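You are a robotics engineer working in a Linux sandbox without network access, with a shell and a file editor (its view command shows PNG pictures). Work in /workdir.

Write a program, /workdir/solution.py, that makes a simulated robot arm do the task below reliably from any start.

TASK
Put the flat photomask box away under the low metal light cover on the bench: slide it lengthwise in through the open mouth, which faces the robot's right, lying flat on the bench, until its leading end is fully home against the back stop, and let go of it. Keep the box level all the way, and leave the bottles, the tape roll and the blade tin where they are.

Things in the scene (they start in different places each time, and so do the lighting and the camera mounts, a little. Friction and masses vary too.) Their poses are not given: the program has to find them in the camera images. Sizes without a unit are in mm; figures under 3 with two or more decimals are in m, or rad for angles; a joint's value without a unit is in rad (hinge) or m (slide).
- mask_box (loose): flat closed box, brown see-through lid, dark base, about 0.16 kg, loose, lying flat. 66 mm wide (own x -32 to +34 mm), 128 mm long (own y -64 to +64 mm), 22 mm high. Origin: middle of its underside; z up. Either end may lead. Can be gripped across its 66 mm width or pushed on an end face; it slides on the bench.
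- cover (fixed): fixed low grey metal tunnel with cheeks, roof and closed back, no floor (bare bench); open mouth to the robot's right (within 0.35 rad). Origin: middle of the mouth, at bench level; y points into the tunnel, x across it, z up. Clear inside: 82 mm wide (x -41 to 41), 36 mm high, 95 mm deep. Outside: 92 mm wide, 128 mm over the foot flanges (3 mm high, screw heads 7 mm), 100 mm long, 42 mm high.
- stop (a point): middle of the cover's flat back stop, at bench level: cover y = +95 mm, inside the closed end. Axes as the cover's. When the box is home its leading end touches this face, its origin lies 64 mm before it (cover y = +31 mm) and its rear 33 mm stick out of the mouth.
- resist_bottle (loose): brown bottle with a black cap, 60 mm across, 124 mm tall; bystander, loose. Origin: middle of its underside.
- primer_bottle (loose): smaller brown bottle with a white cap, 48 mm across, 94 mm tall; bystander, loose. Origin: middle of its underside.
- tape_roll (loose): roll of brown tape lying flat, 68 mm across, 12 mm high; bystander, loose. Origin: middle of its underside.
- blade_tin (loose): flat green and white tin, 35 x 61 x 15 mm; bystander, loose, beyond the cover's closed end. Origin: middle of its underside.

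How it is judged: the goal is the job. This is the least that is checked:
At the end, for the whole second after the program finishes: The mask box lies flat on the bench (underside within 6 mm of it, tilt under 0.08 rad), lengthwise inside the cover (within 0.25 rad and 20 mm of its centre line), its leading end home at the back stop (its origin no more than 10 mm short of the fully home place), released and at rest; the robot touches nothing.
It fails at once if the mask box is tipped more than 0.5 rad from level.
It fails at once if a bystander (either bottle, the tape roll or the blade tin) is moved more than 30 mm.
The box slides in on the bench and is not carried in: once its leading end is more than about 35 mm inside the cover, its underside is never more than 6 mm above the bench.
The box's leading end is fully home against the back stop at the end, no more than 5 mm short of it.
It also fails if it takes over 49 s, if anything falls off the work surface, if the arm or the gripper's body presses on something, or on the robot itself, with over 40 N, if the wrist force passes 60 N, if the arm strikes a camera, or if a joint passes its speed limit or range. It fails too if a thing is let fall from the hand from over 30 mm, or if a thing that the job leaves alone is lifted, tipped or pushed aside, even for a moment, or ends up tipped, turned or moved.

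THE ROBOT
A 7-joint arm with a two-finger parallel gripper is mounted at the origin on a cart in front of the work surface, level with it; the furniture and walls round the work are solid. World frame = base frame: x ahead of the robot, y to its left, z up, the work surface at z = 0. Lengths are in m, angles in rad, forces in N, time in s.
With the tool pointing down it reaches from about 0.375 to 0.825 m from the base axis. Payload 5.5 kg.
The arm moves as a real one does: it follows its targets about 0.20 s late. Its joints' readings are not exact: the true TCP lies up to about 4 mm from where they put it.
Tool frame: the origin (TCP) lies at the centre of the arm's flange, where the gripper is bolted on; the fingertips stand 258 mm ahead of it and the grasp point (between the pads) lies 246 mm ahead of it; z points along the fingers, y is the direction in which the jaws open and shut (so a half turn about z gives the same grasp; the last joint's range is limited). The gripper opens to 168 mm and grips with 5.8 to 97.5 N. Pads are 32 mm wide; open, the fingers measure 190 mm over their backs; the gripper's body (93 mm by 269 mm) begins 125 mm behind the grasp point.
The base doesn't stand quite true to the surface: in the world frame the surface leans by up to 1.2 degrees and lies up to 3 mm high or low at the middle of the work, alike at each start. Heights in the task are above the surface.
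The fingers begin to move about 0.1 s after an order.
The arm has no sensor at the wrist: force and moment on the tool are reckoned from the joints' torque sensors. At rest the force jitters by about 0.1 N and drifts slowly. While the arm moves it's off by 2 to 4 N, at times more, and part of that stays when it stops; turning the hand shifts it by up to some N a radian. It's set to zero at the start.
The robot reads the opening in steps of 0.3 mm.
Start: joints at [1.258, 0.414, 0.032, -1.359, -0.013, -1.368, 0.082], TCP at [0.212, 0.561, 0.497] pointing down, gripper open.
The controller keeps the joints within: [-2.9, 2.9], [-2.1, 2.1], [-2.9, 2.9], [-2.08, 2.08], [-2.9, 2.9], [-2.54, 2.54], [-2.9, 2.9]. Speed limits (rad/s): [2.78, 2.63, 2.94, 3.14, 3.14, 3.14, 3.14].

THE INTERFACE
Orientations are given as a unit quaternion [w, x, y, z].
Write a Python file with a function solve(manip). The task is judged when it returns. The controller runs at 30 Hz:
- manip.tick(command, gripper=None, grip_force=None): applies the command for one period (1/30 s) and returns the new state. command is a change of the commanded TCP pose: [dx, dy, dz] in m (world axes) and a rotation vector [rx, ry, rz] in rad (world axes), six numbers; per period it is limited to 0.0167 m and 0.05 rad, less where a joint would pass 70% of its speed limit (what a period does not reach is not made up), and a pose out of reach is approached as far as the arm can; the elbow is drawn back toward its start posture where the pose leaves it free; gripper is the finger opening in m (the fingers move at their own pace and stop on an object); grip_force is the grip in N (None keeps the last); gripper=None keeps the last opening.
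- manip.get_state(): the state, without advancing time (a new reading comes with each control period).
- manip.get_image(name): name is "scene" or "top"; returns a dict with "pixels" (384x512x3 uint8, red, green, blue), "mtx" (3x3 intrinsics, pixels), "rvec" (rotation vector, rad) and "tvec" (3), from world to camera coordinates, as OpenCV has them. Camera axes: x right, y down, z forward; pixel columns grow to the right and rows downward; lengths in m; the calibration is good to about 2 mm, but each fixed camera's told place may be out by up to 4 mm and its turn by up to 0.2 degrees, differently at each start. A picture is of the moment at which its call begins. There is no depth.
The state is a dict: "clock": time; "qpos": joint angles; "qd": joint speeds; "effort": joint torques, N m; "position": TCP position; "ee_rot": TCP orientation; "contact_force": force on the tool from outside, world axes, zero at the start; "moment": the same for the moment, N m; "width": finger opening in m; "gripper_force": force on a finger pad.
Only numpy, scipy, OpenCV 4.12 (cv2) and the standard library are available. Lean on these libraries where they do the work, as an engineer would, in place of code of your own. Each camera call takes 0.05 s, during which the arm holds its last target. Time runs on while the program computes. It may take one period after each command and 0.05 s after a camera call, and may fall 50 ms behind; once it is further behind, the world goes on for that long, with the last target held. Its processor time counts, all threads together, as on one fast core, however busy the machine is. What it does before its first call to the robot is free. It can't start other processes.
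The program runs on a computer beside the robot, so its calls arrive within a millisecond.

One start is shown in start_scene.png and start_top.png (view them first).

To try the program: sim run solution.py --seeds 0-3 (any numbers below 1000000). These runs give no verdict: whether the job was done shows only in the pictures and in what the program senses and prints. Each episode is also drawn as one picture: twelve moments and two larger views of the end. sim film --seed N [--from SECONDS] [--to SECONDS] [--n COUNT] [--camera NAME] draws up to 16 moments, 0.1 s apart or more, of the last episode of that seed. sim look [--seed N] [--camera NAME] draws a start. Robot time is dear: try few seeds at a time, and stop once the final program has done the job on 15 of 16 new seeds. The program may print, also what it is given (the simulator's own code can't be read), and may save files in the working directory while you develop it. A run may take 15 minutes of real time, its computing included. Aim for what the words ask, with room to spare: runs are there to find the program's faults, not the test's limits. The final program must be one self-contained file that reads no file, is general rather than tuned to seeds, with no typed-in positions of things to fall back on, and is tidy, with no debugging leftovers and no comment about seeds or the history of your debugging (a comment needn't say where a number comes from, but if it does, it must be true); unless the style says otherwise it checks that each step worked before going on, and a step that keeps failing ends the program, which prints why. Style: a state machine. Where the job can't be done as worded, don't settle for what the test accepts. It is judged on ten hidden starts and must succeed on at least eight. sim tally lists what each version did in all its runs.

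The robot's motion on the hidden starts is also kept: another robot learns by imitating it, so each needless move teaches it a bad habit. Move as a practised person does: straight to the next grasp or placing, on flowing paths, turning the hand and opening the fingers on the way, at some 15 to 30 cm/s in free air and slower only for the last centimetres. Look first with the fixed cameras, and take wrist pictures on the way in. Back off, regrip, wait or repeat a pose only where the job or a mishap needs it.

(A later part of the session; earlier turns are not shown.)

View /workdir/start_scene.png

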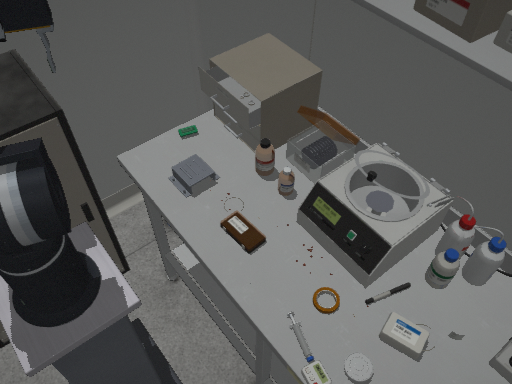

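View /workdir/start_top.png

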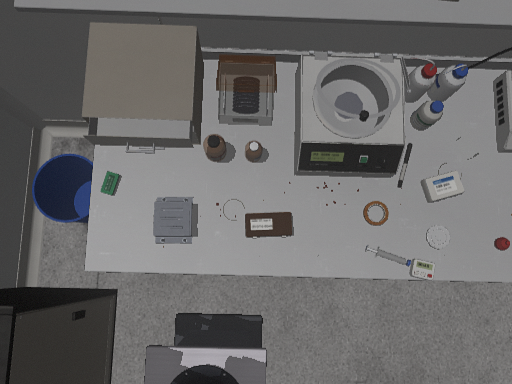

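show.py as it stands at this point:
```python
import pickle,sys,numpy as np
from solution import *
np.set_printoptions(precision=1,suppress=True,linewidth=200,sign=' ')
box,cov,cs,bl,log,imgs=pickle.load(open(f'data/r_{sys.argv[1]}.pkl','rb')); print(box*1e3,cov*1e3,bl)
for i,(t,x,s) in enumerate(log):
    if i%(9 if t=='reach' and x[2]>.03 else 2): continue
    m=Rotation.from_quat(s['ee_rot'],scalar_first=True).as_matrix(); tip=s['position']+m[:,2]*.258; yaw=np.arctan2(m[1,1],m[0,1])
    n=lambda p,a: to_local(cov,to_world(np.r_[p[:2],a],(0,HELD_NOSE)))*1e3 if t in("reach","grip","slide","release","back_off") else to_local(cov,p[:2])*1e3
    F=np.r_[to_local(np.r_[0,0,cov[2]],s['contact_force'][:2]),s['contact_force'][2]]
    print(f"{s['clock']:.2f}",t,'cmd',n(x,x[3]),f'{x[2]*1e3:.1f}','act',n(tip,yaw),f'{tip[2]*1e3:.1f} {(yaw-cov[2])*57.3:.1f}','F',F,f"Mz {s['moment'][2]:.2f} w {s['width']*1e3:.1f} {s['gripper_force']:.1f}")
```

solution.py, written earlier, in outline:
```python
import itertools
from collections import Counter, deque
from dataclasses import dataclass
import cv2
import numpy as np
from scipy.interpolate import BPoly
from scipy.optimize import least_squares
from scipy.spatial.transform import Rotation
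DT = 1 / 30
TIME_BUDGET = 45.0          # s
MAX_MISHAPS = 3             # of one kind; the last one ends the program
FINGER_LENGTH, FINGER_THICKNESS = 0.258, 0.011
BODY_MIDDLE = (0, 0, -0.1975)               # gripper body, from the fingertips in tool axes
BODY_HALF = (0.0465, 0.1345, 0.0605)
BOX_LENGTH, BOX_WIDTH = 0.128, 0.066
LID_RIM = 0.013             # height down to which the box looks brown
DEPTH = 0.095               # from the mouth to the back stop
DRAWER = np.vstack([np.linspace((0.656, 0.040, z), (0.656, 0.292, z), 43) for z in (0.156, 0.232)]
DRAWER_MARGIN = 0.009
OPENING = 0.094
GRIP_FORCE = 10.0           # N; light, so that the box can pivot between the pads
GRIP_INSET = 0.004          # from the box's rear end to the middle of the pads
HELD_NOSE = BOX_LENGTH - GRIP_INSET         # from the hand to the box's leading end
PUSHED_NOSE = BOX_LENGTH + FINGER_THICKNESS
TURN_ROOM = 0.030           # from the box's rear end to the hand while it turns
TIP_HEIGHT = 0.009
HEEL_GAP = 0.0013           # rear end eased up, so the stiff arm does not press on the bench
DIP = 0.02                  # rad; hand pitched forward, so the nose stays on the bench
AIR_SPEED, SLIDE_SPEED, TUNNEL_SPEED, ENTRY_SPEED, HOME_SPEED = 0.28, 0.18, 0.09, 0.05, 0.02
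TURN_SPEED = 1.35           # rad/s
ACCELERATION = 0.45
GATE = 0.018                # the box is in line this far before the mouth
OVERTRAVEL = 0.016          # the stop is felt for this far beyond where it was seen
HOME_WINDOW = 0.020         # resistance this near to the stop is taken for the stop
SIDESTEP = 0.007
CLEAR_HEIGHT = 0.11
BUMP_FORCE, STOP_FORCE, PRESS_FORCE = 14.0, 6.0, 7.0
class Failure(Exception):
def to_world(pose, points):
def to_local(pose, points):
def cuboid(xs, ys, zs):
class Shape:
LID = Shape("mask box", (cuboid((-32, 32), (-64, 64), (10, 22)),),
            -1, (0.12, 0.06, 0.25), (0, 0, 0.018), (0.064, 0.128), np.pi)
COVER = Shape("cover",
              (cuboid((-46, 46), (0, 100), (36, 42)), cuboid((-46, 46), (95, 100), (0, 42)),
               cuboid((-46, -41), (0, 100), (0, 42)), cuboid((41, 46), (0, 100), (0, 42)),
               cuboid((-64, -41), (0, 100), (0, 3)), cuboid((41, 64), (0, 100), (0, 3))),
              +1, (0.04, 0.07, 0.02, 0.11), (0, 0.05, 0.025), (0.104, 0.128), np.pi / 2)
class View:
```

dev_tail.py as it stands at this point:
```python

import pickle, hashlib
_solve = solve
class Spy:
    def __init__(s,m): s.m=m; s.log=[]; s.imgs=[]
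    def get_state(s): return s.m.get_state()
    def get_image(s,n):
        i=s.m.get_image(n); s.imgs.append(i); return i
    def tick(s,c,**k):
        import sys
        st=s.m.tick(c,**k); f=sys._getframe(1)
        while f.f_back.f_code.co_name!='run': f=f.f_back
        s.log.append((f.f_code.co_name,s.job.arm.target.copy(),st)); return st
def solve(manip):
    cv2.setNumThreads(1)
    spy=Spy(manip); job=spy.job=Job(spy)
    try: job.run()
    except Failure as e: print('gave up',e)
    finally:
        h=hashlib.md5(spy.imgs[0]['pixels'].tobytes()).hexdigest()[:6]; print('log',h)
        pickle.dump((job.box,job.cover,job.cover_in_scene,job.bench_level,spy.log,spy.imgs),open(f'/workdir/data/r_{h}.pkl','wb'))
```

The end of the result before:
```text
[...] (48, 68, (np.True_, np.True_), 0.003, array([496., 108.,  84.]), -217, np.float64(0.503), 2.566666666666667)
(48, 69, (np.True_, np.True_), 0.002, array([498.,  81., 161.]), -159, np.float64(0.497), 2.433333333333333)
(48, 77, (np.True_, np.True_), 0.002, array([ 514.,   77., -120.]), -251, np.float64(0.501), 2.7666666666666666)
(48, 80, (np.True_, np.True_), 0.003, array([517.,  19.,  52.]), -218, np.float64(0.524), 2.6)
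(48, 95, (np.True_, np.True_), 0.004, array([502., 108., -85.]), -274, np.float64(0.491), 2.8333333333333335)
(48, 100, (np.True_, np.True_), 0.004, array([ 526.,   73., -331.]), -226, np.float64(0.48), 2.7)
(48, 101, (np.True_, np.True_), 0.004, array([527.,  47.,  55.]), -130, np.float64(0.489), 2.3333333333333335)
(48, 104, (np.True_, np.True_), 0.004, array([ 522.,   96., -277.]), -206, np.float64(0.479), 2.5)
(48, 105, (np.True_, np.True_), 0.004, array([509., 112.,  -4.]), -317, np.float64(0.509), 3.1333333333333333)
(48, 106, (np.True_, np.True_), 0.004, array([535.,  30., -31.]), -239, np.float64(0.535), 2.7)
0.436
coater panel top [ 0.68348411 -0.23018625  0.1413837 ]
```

```bash
cd /workdir; cat solution.py dev_tail.py > dev.py; sim run dev.py --seeds 82,23 | tee o.txt; python3 show.py $(awk '/log /{print $2}' o.txt | head -1) | tail -n +18
```

```text
seed 82: ran (13.42 s)
  peaks (forces smoothed over 0.04 s; joint_speed as a share of its limit): {'wrist_N': 18.43, 'joint_speed': 0.39}
  printed:
    the box is home: 34 mm of it stick out
    log 362c0a
seed 23: ran (12.98 s)
  peaks (forces smoothed over 0.04 s; joint_speed as a share of its limit): {'wrist_N': 16.17, 'joint_speed': 0.38}
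  printed:
    the box is home: 33 mm of it stick out
    log a2bc86
seed 23 drawn, picture: /workdir/pics/film_18_23.png
seed 82 drawn, picture: /workdir/pics/film_18_82.png
2 run
3.93 reach cmd [-111.3 -154.9] 11.4 act [-111.1 -154.1] 23.4 -32.7 F [ 2.6  1.2 -0.7] Mz -0.16 w 94.0 0.0
4.00 reach cmd [-111.3 -154.9] 9.7 act [-111. -154.] 18.9 -32.6 F [ 3.7  0.6 -1.9] Mz -0.25 w 94.0 0.0
4.07 reach cmd [-111.3 -154.9] 9.0 act [-110.9 -154.1] 15.4 -32.6 F [ 2.4  1.4 -0.2] Mz -0.16 w 94.0 0.0
4.13 reach cmd [-111.3 -154.9] 9.0 act [-110.9 -154.2] 12.8 -32.6 F [ 1.  1. -2.] Mz -0.03 w 94.0 0.0
4.20 grip cmd [-111.3 -154.9] 10.3 act [-111.  -154.1] 11.2 -32.6 F [ 0.7  1.1 -0.8] Mz -0.01 w 94.0 0.0
4.27 grip cmd [-111.3 -154.9] 10.3 act [-110.9 -154.1] 10.6 -32.6 F [ 1.3  1.1  0. ] Mz -0.09 w 91.4 0.0
4.33 grip cmd [-111.3 -154.9] 10.3 act [-110.8 -153.9] 10.4 -32.6 F [ 1.9  0.8 -0.6] Mz -0.12 w 80.4 0.0
4.40 grip cmd [-111.3 -154.9] 10.3 act [-110.6 -153.8] 10.2 -32.7 F [ 2.4  0.8  0.2] Mz -0.12 w 66.8 0.1
4.47 slide cmd [-110.8 -154.6] 11.4 act [-110.6 -153.9] 10.1 -32.7 F [  3.    4.   14.2] Mz -0.13 w 66.3 9.9
4.53 slide cmd [-109.8 -154.1] 11.5 act [-110.7 -153.9] 10.0 -32.7 F [  1.6   5.4  18.8] Mz -0.16 w 66.3 9.9
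4.60 slide cmd [-107.4 -152.8] 11.6 act [-110.7 -154. ] 10.0 -32.6 F [-0.4  3.9  9.8] Mz -0.07 w 66.3 9.9
4.67 slide cmd [-103.7 -150.8] 11.7 act [-110.8 -153.8] 10.1 -32.4 F [-1.8 -0.3 10.2] Mz -0.07 w 66.3 10.0
4.73 slide cmd [ -98.8 -148.1] 11.8 act [-110.4 -153.3] 10.0 -32.0 F [-3.5  1.4 10.4] Mz 0.01 w 66.3 10.0
4.80 slide cmd [ -92.6 -144.7] 11.9 act [-107.6 -152.7] 10.5 -31.4 F [-0.1  2.6 -3.4] Mz 0.01 w 66.3 9.9
4.87 slide cmd [ -85.5 -140.7] 11.9 act [-103.7 -151.1] 11.6 -30.3 F [-0.4  1.  -0.7] Mz -0.06 w 66.3 9.9
4.93 slide cmd [ -78.3 -136.5] 11.9 act [ -97.8 -148.9] 12.6 -28.7 F [ 0.1  1.3 -1.1] Mz -0.05 w 66.3 9.9
5.00 slide cmd [ -71.2 -132.3] 11.9 act [ -90.6 -145.4] 12.9 -26.8 F [ 1.9 -0.4 -1.8] Mz -0.17 w 66.3 9.9
5.07 slide cmd [ -64.1 -127.9] 11.9 act [ -83.3 -140.9] 12.8 -24.7 F [-0.5  0.9 -1.4] Mz 0.04 w 66.3 9.9
5.13 slide cmd [ -57.1 -123.4] 11.9 act [ -76.1 -135.9] 12.4 -22.6 F [ 1.7 -0.  -0.9] Mz -0.12 w 66.3 9.9
5.20 slide cmd [ -50.2 -118.8] 11.9 act [ -69.1 -131.1] 12.1 -20.5 F [ 1.5 -1.7 -1.8] Mz -0.13 w 66.3 9.9
5.27 slide cmd [ -43.4 -114. ] 11.9 act [ -62.2 -126.4] 12.0 -18.4 F [ 1.   1.  -0.6] Mz -0.07 w 66.3 9.9
5.33 slide cmd [ -36.6 -109. ] 11.9 act [ -55.4 -121.9] 12.0 -16.3 F [ 2.4  0.1 -2.2] Mz -0.19 w 66.3 9.9
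5.40 slide cmd [ -30.  -103.7] 11.9 act [ -48.5 -117.3] 12.1 -14.3 F [ 1.  -1.5 -2.9] Mz -0.06 w 66.3 9.9
5.47 slide cmd [-23.5 -98.1] 11.9 act [ -41.8 -112.5] 12.3 -12.3 F [ 1.2 -0.1 -1. ] Mz -0.06 w 66.3 9.9
5.53 slide cmd [-17.3 -91.9] 11.9 act [ -35.1 -107.3] 12.3 -10.4 F [ 2.7 -1.  -1.1] Mz -0.18 w 66.3 9.9
5.60 slide cmd [-11.4 -84.9] 11.9 act [ -28.5 -101.9] 12.3 -8.4 F [ 1.  -0.9 -0.6] Mz -0.05 w 66.3 9.9
5.67 slide cmd [ -6.  -76.8] 11.9 act [-22.1 -96.2] 12.3 -6.6 F [ 1.2  1.1 -1.3] Mz -0.09 w 66.3 9.9
5.73 slide cmd [ -2.2 -67.8] 11.9 act [-16.  -89.8] 12.2 -4.8 F [ 1.4 -0.3 -0.5] Mz -0.08 w 66.3 9.9
5.80 slide cmd [ -0.4 -59.1] 11.9 act [-10.3 -82.6] 12.1 -3.2 F [ 3.4 -0.6 -1. ] Mz -0.20 w 66.3 10.0
5.87 slide cmd [ -0. -52.] 11.9 act [ -5.6 -74.3] 11.9 -1.9 F [ 3.8  0.4 -1.7] Mz -0.18 w 66.3 10.0
5.93 slide cmd [  0.  -46.8] 11.9 act [ -2.7 -65.5] 11.7 -0.8 F [ 2.2  1.7 -1.8] Mz -0.14 w 66.3 9.9
6.00 slide cmd [  0.  -43.7] 11.9 act [ -0.2 -57.8] 11.4 -0.3 F [ 2.5 -0.7 -0.8] Mz -0.05 w 66.3 10.0
6.07 slide cmd [ -0.  -42.5] 11.9 act [ -0.3 -51.2] 11.1 -0.1 F [ 3.   1.1 -2.8] Mz -0.18 w 66.3 10.0
6.13 change_hold cmd [  -0.  -166.5] 11.9 act [  -1.4 -170. ] 11.1 0.1 F [ 0.2 -0.  -1.9] Mz -0.02 w 66.3 10.0
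6.20 change_hold cmd [  -0.  -166.5] 11.9 act [  -1.9 -167.2] 11.5 0.1 F [ 2.3 -0.3 -1.7] Mz -0.17 w 66.3 10.0
6.27 change_hold cmd [  -0.  -166.5] 11.9 act [  -1.3 -166.6] 12.2 0.1 F [ 2.3  0.1 -0.9] Mz -0.17 w 68.6 0.0
6.33 change_hold cmd [   0.  -166.8] 11.8 act [  -0.8 -166.8] 12.6 0.0 F [ 1.7  0.7 -1.6] Mz -0.14 w 79.9 0.0
6.40 change_hold cmd [   0.  -168.7] 11.7 act [  -0.4 -166.6] 12.7 0.0 F [ 1.5  1.3 -2.5] Mz -0.14 w 90.1 0.0
6.47 change_hold cmd [   0.  -172.7] 11.3 act [  -0.2 -166.3] 12.6 0.0 F [ 1.7  1.7 -3.3] Mz -0.18 w 93.2 0.0
6.53 change_hold cmd [   0.  -178.7] 10.8 act [   0.  -166.1] 12.5 0.1 F [ 1.8  2.4 -3. ] Mz -0.12 w 93.7 0.0
6.60 change_hold cmd [  -0.  -186.4] 10.2 act [  -0. -168.] 12.5 0.3 F [ 1.   2.2 -1.1] Mz -0.13 w 94.0 0.0
6.67 change_hold cmd [  -0.  -192.9] 9.6 act [   1.4 -173.4] 13.1 0.3 F [ 1.4  3.6  0.2] Mz -0.13 w 94.0 0.0
6.73 change_hold cmd [   0.  -197.4] 9.3 act [   1.9 -180.7] 13.3 0.3 F [ 3.1  1.5  0.8] Mz -0.24 w 94.0 0.0
6.80 change_hold cmd [  -0.  -199.9] 9.0 act [   1.7 -188.1] 12.4 0.1 F [ 2.8 -0.5 -0.3] Mz -0.18 w 94.0 0.0
6.87 change_hold cmd [  -0.  -200.5] 9.0 act [   0.8 -194.4] 11.0 -0.1 F [ 3.3 -0.7 -2.9] Mz -0.24 w 94.0 0.0
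6.93 change_hold cmd [  -0.  -200.5] 9.0 act [  -0.3 -198.6] 9.7 -0.2 F [ 2.5 -1.1 -1.2] Mz -0.21 w 94.0 0.0
7.00 push cmd [   0.  -200.5] 9.0 act [  -0.9 -200.6] 9.1 -0.2 F [ 2.4 -0.2  0.1] Mz -0.20 w 94.0 0.0
7.07 push cmd [  -0.  -200.5] 9.0 act [  -0.9 -200.8] 8.9 -0.3 F [ 2.2  0.5  0.8] Mz -0.21 w 86.5 0.0
7.13 push cmd [   0.  -200.5] 9.0 act [  -0.3 -200.3] 9.2 -0.8 F [ 3.6  0.3 -0.4] Mz -0.27 w 73.7 0.0
7.20 push cmd [   0.  -200.5] 9.0 act [   0.8 -199.2] 9.3 -2.2 F [ 3.3  1.5 -0.7] Mz -0.25 w 59.6 0.0
7.27 push cmd [  -0.  -200.5] 9.0 act [   1.5 -198.6] 9.5 -4.8 F [ 2.9 -0.4 -1.1] Mz -0.18 w 45.1 0.0
7.33 push cmd [  -0.  -200.5] 9.0 act [   1.4 -198.9] 9.6 -8.5 F [ 2.6  1.1  0.2] Mz -0.19 w 30.5 0.0
7.40 push cmd [   0.  -200.5] 9.0 act [   1.2 -199.3] 9.6 -12.9 F [ 1.6  1.5 -0.6] Mz -0.14 w 15.9 0.0
7.47 push cmd [  -0.  -200.5] 9.0 act [   1.  -199.5] 9.5 -17.7 F [ 0.8  2.  -2.1] Mz -0.07 w 4.4 0.0
7.53 push cmd [  -0.  -200.4] 9.0 act [   1.  -199.4] 9.3 -22.6 F [ 0.9 -0.1 -0.7] Mz -0.06 w 1.0 0.0
7.60 push cmd [   0.  -200.4] 9.0 act [   1.  -199.2] 9.2 -27.7 F [ 2.   0.7 -1.2] Mz -0.14 w 0.5 0.0
7.67 push cmd [  -0.  -200.4] 9.0 act [   1.  -199.2] 9.2 -32.8 F [ 2.3 -0.4 -0.7] Mz -0.16 w 0.5 0.0
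7.73 push cmd [  -0.  -200.3] 9.0 act [   1.  -199.2] 9.1 -37.9 F [ 4.   1.8  0.1] Mz -0.23 w 0.5 0.0
7.80 push cmd [   0.  -200.2] 9.0 act [   1.  -199.1] 9.1 -43.0 F [ 0.9  1.1  1.2] Mz -0.01 w 0.5 0.0
7.87 push cmd [  -0.  -200.1] 9.0 act [   1.1 -199.1] 9.1 -48.2 F [ 0.   1.4 -0.3] Mz 0.07 w 0.5 0.0
7.93 push cmd [  -0.  -199.9] 9.0 act [   1. -199.] 9.1 -53.3 F [ 2.6  3.  -1.1] Mz -0.01 w 0.5 0.0
8.00 push cmd [   0.  -199.6] 9.0 act [   1.1 -198.9] 9.0 -58.5 F [ 2.7  2.3 -1.4] Mz -0.04 w 0.5 0.0
8.07 push cmd [  -0. -199.] 9.0 act [   1.  -198.8] 9.0 -63.7 F [ 1.1  3.2 -1.3] Mz 0.13 w 0.5 0.0
8.13 push cmd [   0.  -198.1] 9.0 act [   1.1 -198.6] 9.0 -68.8 F [ 2.   0.3 -3. ] Mz -0.06 w 0.5 0.0
8.20 push cmd [   0.  -195.7] 9.0 act [   1.  -198.2] 8.9 -74.0 F [ 1.2  2.1 -0.4] Mz 0.10 w 0.5 0.0
8.27 push cmd [   0.  -190.8] 9.0 act [   1.  -197.6] 8.9 -79.1 F [ 2.6  1.7 -0.7] Mz 0.06 w 0.5 0.0
8.33 push cmd [  -0.  -187.2] 9.0 act [   0.8 -196.3] 8.8 -83.7 F [ 2.7  2.  -1.9] Mz 0.10 w 0.5 0.0
8.40 push cmd [   0.  -183.8] 9.0 act [   1.3 -194.2] 9.2 -86.6 F [-0.8  0.4 -3.1] Mz 0.06 w 0.5 0.0
8.47 push cmd [   0.  -180.5] 9.0 act [   1.9 -190.6] 8.9 -88.2 F [ 1.8  1.7 -2.6] Mz 0.07 w 0.5 0.0
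8.53 push cmd [   0. -177.] 9.0 act [   0.2 -186.9] 8.1 -89.2 F [ 1.8 -0.9 -1.1] Mz -0.05 w 0.5 0.0
8.60 push cmd [   0.  -172.1] 9.0 act [  -1.  -183.7] 7.7 -89.8 F [ 1.5  0.8 -1.3] Mz 0.02 w 0.5 0.0
8.67 push cmd [   0.  -165.5] 9.0 act [  -1.2 -180.5] 8.0 -90.0 F [-0.1  1.6 -0.1] Mz 0.13 w 0.5 0.0
8.73 push cmd [   0.  -159.6] 9.0 act [  -0.8 -176.1] 8.5 -90.1 F [ 1.   1.2 -0.7] Mz 0.13 w 0.5 0.2
8.80 push cmd [   0.  -154.6] 9.0 act [  -0.3 -170.6] 9.1 -90.1 F [ 2.4 -0.8  0.2] Mz -0.06 w 0.5 0.2
8.87 push cmd [  -0.  -150.4] 9.0 act [   0.  -164.5] 9.5 -90.1 F [-0.   1.3 -1.5] Mz 0.11 w 0.5 0.2
8.93 push cmd [   0.  -146.8] 9.0 act [   0.3 -158.7] 9.7 -90.0 F [ 1.4  0.6 -0.2] Mz 0.01 w 0.5 0.1
9.00 push cmd [  -0.  -143.4] 9.0 act [   0.5 -153.6] 9.9 -90.0 F [ 3.1  0.6 -1.6] Mz -0.01 w 0.5 0.1
9.07 push cmd [   0.  -140.1] 9.0 act [   0.6 -149.4] 9.8 -89.9 F [ 2.1  2.1 -1.7] Mz 0.11 w 0.5 0.3
9.13 push cmd [   0.  -136.8] 9.0 act [   0.7 -145.9] 9.8 -90.0 F [ 1.9  2.7 -0.3] Mz 0.18 w 0.5 0.3
9.20 push cmd [   0.  -133.4] 9.0 act [   0.5 -142.8] 9.7 -90.0 F [ 1.   1.7 -0.7] Mz 0.15 w 0.5 0.3
9.27 push cmd [   0.  -130.1] 9.0 act [   0.4 -139.6] 9.6 -90.0 F [ 1.3  0.5 -0.1] Mz 0.04 w 0.5 0.3
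9.33 push cmd [   0.  -126.8] 9.0 act [   0.3 -136.3] 9.5 -90.0 F [ 1.3  1.5  0.7] Mz 0.12 w 0.5 0.3
9.40 push cmd [   0.  -123.1] 9.0 act [   0.2 -133. ] 9.5 -90.0 F [ 1.   1.  -0.8] Mz 0.09 w 0.5 0.3
9.47 push cmd [   0.  -118.9] 9.0 act [   0.2 -129.6] 9.5 -90.0 F [ 0.5  2.4  0.6] Mz 0.23 w 0.5 0.3
9.53 push cmd [  -0. -114.] 9.0 act [   0.3 -126.1] 9.5 -90.0 F [ 1.1  1.8  0.2] Mz 0.17 w 0.5 0.3
9.60 push cmd [   0.  -108.4] 9.0 act [   0.3 -122.2] 9.5 -90.0 F [ 2.5  3.   1.2] Mz 0.24 w 0.5 0.3
9.67 push cmd [   0.  -102.4] 9.0 act [   0.2 -117.8] 9.5 -90.1 F [ 0.3  1.1 -0.3] Mz 0.12 w 0.5 0.3
9.73 push cmd [  0.  -96.4] 9.0 act [   0.2 -112.7] 9.5 -90.1 F [ 2.8  0.4  0.3] Mz 0.02 w 0.5 0.3
9.80 push cmd [  0.  -90.4] 9.0 act [   0.3 -107. ] 9.5 -90.0 F [ 3.  -0.4 -0.3] Mz -0.01 w 0.5 0.3
9.87 push cmd [  0.  -84.4] 9.0 act [   0.3 -101. ] 9.5 -90.0 F [ 0.8  2.5 -0.5] Mz 0.23 w 0.5 0.3
9.93 push cmd [  0.  -78.4] 9.0 act [  0.4 -94.9] 9.6 -90.0 F [ 1.3  2.6  0.1] Mz 0.21 w 0.5 0.3
10.00 push cmd [  0.  -72.4] 9.0 act [  0.5 -88.8] 9.6 -90.0 F [ 0.6  0.6  0.5] Mz 0.08 w 0.5 0.3
10.07 push cmd [ -0.  -66.9] 9.0 act [  0.5 -82.8] 9.6 -90.0 F [ 1.7  1.5 -0.2] Mz 0.10 w 0.5 0.3
10.13 push cmd [  0.  -62.4] 9.0 act [  0.5 -77. ] 9.6 -90.0 F [ 3.3  0.5 -1.2] Mz 0.01 w 0.5 0.3
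10.20 push cmd [  0.  -58.7] 9.0 act [  0.4 -71.2] 9.6 -90.0 F [ 1.1  2.4  1.1] Mz 0.18 w 0.5 0.3
10.27 push cmd [  0.  -55.7] 9.0 act [  0.4 -66.1] 9.6 -90.0 F [ 0.1  2.2  0.7] Mz 0.19 w 0.5 0.3
10.33 push cmd [  0.  -53.3] 9.0 act [  0.4 -61.8] 9.6 -89.9 F [ 2.1  2.7  1.1] Mz 0.17 w 0.5 0.3
10.40 push cmd [ -0.  -51.3] 9.0 act [  0.4 -58.3] 9.6 -90.0 F [ 2.1  2.5 -1.1] Mz 0.15 w 0.5 0.3
10.47 push cmd [ -0.  -49.7] 9.0 act [  0.4 -55.5] 9.6 -90.0 F [ 2.8  3.4  0.2] Mz 0.21 w 0.5 0.3
10.53 push cmd [  0.  -48.3] 9.0 act [  0.4 -53.3] 9.6 -90.0 F [ 1.9  2.3  0.5] Mz 0.15 w 0.5 0.3
10.60 push cmd [  0.  -46.9] 9.0 act [  0.4 -51.4] 9.6 -90.0 F [ 1.5  1.8  0.9] Mz 0.12 w 0.5 0.3
10.67 push cmd [  0.  -45.6] 9.0 act [  0.3 -49.8] 9.5 -90.0 F [ 1.9  2.  -1.1] Mz 0.15 w 0.5 0.3
10.73 push cmd [ -0.  -44.3] 9.0 act [  0.3 -48.5] 9.5 -90.0 F [ 1.5  1.1  0.6] Mz 0.09 w 0.5 0.3
10.80 push cmd [  0.  -42.9] 9.0 act [  0.3 -47.1] 9.5 -90.0 F [ 2.   1.1  0.9] Mz 0.08 w 0.5 0.3
10.87 push cmd [  0.  -41.6] 9.0 act [  0.3 -45.7] 9.5 -90.0 F [ 0.6 -0.6  1.2] Mz -0.00 w 0.5 0.3
10.93 push cmd [  0.  -40.3] 9.0 act [  0.3 -44.3] 9.5 -90.0 F [ 1.5  0.  -0.3] Mz 0.00 w 0.5 0.3
11.00 push cmd [  0.  -38.9] 9.0 act [  0.7 -44.1] 9.7 -90.0 F [  2.4 -10.6  -1.7] Mz 0.10 w 0.5 5.9
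11.07 withdraw cmd [  0.7 -44.4] 9.0 act [  0.6 -44.1] 9.9 -90.0 F [  2.8 -15.8  -2.5] Mz 0.09 w 0.5 8.3
11.13 withdraw cmd [  0.7 -46.3] 9.3 act [  0.8 -44.1] 10.1 -89.9 F [  1.9 -17.   -2.1] Mz 0.18 w 0.5 9.8
11.20 withdraw cmd [  0.7 -48.3] 12.6 act [  0.9 -44.1] 10.0 -89.8 F [  0.3 -11.8  -1.9] Mz 0.15 w 0.5 7.1
11.27 withdraw cmd [  0.7 -49.2] 18.6 act [  1.1 -44.3] 9.7 -89.9 F [ 0.4 -2.2 -2.8] Mz 0.23 w 0.5 2.5
11.33 withdraw cmd [  0.7 -49.6] 26.5 act [  1.1 -44.5] 10.4 -89.9 F [ 3.1  3.2 -2.8] Mz 0.17 w 0.5 0.0
11.40 withdraw cmd [  0.7 -49.9] 36.5 act [ -0.8 -45. ] 13.5 -89.9 F [ 0.7  3.8 -3.9] Mz 0.22 w 0.5 0.0
11.47 withdraw cmd [  0.7 -50. ] 48.5 act [ -1.1 -46.3] 19.9 -89.8 F [ 1.4  2.7 -2.9] Mz 0.17 w 0.5 0.0
11.53 withdraw cmd [  0.7 -50.1] 62.4 act [ -0.3 -47.8] 29.0 -89.8 F [ 0.9  2.  -2.4] Mz 0.15 w 0.5 0.0
11.60 withdraw cmd [  0.7 -50.1] 75.2 act [  0.6 -48.8] 40.3 -89.9 F [ 2.8  2.4 -0.6] Mz 0.14 w 0.5 0.0
11.67 withdraw cmd [  0.7 -50.1] 86.0 act [  1.2 -49.3] 52.7 -89.9 F [ 0.7  0.8 -2.3] Mz 0.05 w 0.5 0.0
11.73 withdraw cmd [  0.7 -50.1] 94.8 act [  1.8 -49.5] 65.6 -89.9 F [ 1.1  2.7  0.2] Mz 0.17 w 0.5 0.0
11.80 withdraw cmd [  0.7 -50.1] 101.6 act [  2.4 -49.5] 77.6 -89.9 F [ 2.7  0.4 -0.8] Mz -0.01 w 0.5 0.0
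11.87 withdraw cmd [  0.7 -50.1] 106.3 act [  2.8 -49.5] 88.1 -89.9 F [ 0.5  2.7 -1.5] Mz 0.20 w 0.5 0.0
11.93 withdraw cmd [  0.7 -50.1] 108.9 act [  2.8 -49.5] 96.6 -89.9 F [ 0.4  3.1 -1.4] Mz 0.22 w 0.5 0.0
12.00 withdraw cmd [  0.7 -50.1] 110.0 act [  2.5 -49.6] 102.8 -89.9 F [ 0.9  1.7 -0.7] Mz 0.15 w 0.5 0.0
12.07 withdraw cmd [  0.7 -50.1] 110.0 act [  2.2 -49.7] 106.7 -89.9 F [ 0.4  2.7 -0.6] Mz 0.21 w 0.5 0.0
```

View /workdir/pics/film_18_82.png

```bash
cd /workdir; cat > summ.py <<'E'
import pickle,sys,re,numpy as np,cv2
from solution import *
t=open('o.txt').read(); ims=[]
for blk in re.split(r'(?=^seed \d+: )',t,flags=re.M)[1:]:
    seed=re.match(r'seed (\d+)',blk)[1]; h=re.search(r'log (\w+)',blk)[1]
    box,cov,cs,bl,log,imgs=pickle.load(open(f'data/r_{h}.pkl','rb'))
    st=[l[0] for l in log]; seq=[s for i,s in enumerate(st) if i==0 or st[i-1]!=s]
    tip=np.array([l[2]['position']+Rotation.from_quat(l[2]['ee_rot'],scalar_first=True).apply([0,0,.258]) for l in log]); F=np.array([l[2]['contact_force'] for l in log]); st=np.array(st)
    sl=st=='slide'; y=to_local(cov,tip[:,:2])[:,1]
    ins=sl&(y>-.124)
    w=View(imgs[-1]); r,c=np.nonzero(-w.blue>.12); x,yy=to_local(cs,w.on_plane(np.c_[c,r],.022)).T; k=(abs(x)<.05)&(yy>-.028)&(yy<0)
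    xs=np.sort(x[k])
    last=np.flatnonzero(sl|(st=='push'))[-1]
    print(seed,'>'.join(s[:5] for s in seq[2:]),f"t={log[-1][2]['clock']:.1f} cov",np.round(cov*1e3),f"stop {1e3*(y[last]+(.124 if st[last]=='slide' else .139)):.1f} out {w.stick_out(cs)*1e3:.1f} faredge {xs[-3]*1e3:.1f}",
      f"heel {(tip[ins,2].max()-bl)*1e3 if ins.any() else 0:.1f} Fz {F[:,2].max():.0f} Fzin {F[ins,2].max() if ins.any() else 0:.0f} F {np.linalg.norm(F,axis=1).max():.0f} reachF {np.linalg.norm(F[st=='reach'],axis=1).max():.0f} w {log[np.flatnonzero(sl)[-1]][2]['width']*1e3:.1f}")
    c=w.project(np.r_[cs[:2],0][None])[0].astype(int)-36
    im=cv2.convertScaleAbs(cv2.resize(imgs[-1]['pixels'][c[1]:c[1]+72,c[0]:c[0]+72,::-1],None,fx=6,fy=6,interpolation=cv2.INTER_CUBIC),alpha=1.4)
    for hh in w.hulls(LID,np.r_[to_world(cs,(0,.031)),cs[2]]): cv2.polylines(im,[((hh-c+.5)*6).astype(np.int32)],True,(0,255,0),1)
    cv2.putText(im,seed,(5,25),0,.8,(0,0,255),2); ims.append(im)
while len(ims)%4: ims.append(ims[0]*0)
cv2.imwrite('v.png',np.vstack([np.hstack(ims[i:i+4]) for i in range(0,len(ims),4)]))
E
python3 summ.py
```

View /workdir/v.png

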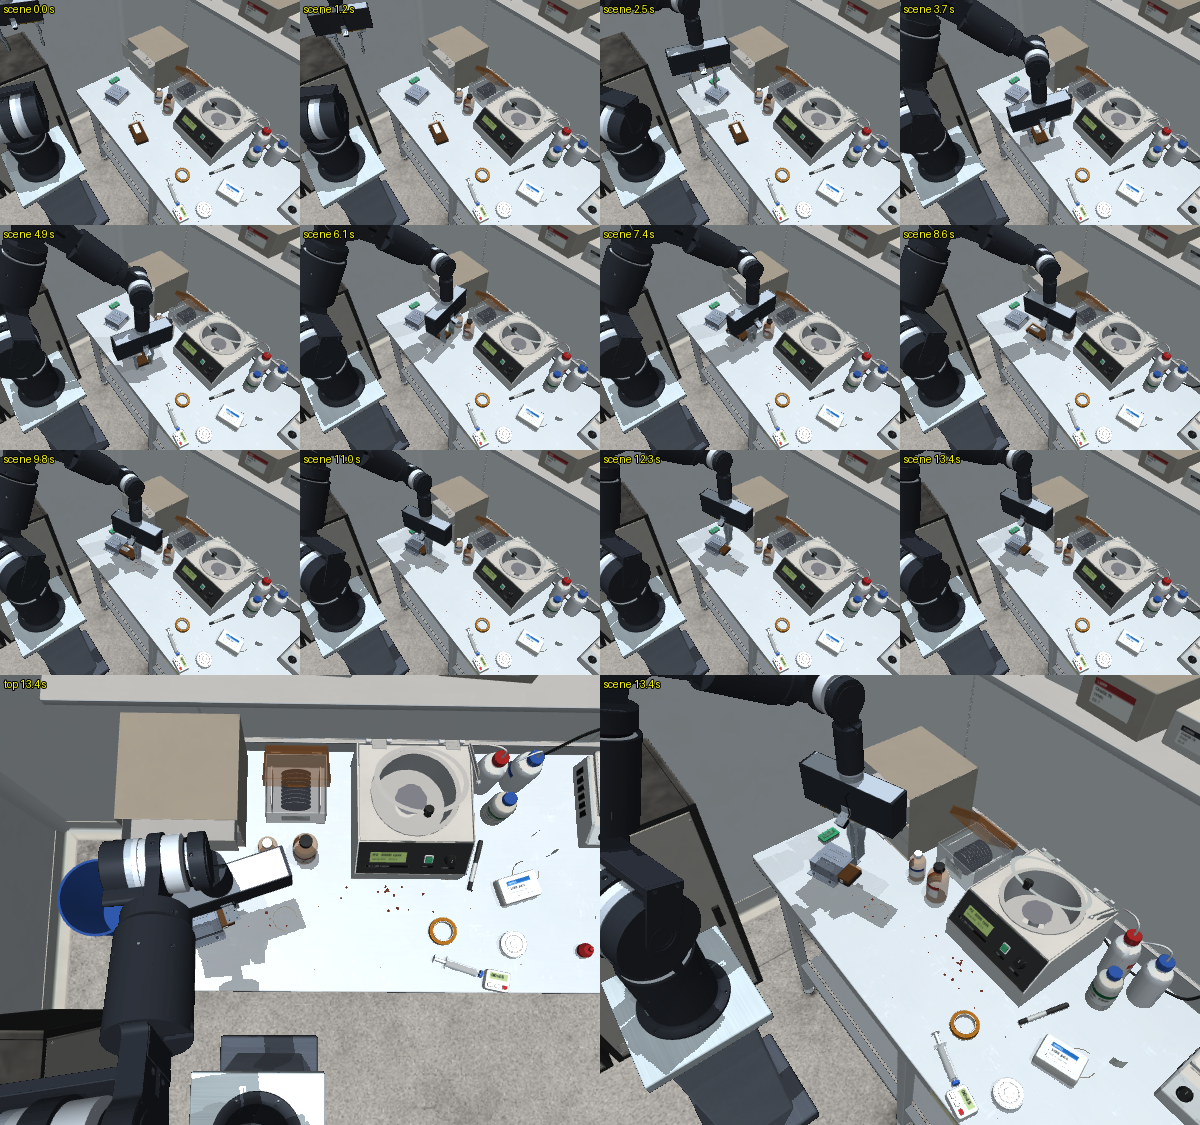

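```text
82 slide>chang>push>withd t=12.1 cov [527. 104. 332.] stop 94.9 out 34.3 faredge 25.5 heel 0.0 Fz 19 Fzin 0 F 20 reachF 5 w 66.3
23 slide>chang>push>withd t=11.6 cov [ 513.   82. -278.] stop 97.8 out 33.0 faredge 30.4 heel 2.1 Fz 17 Fzin 1 F 19 reachF 5 w 66.0
```

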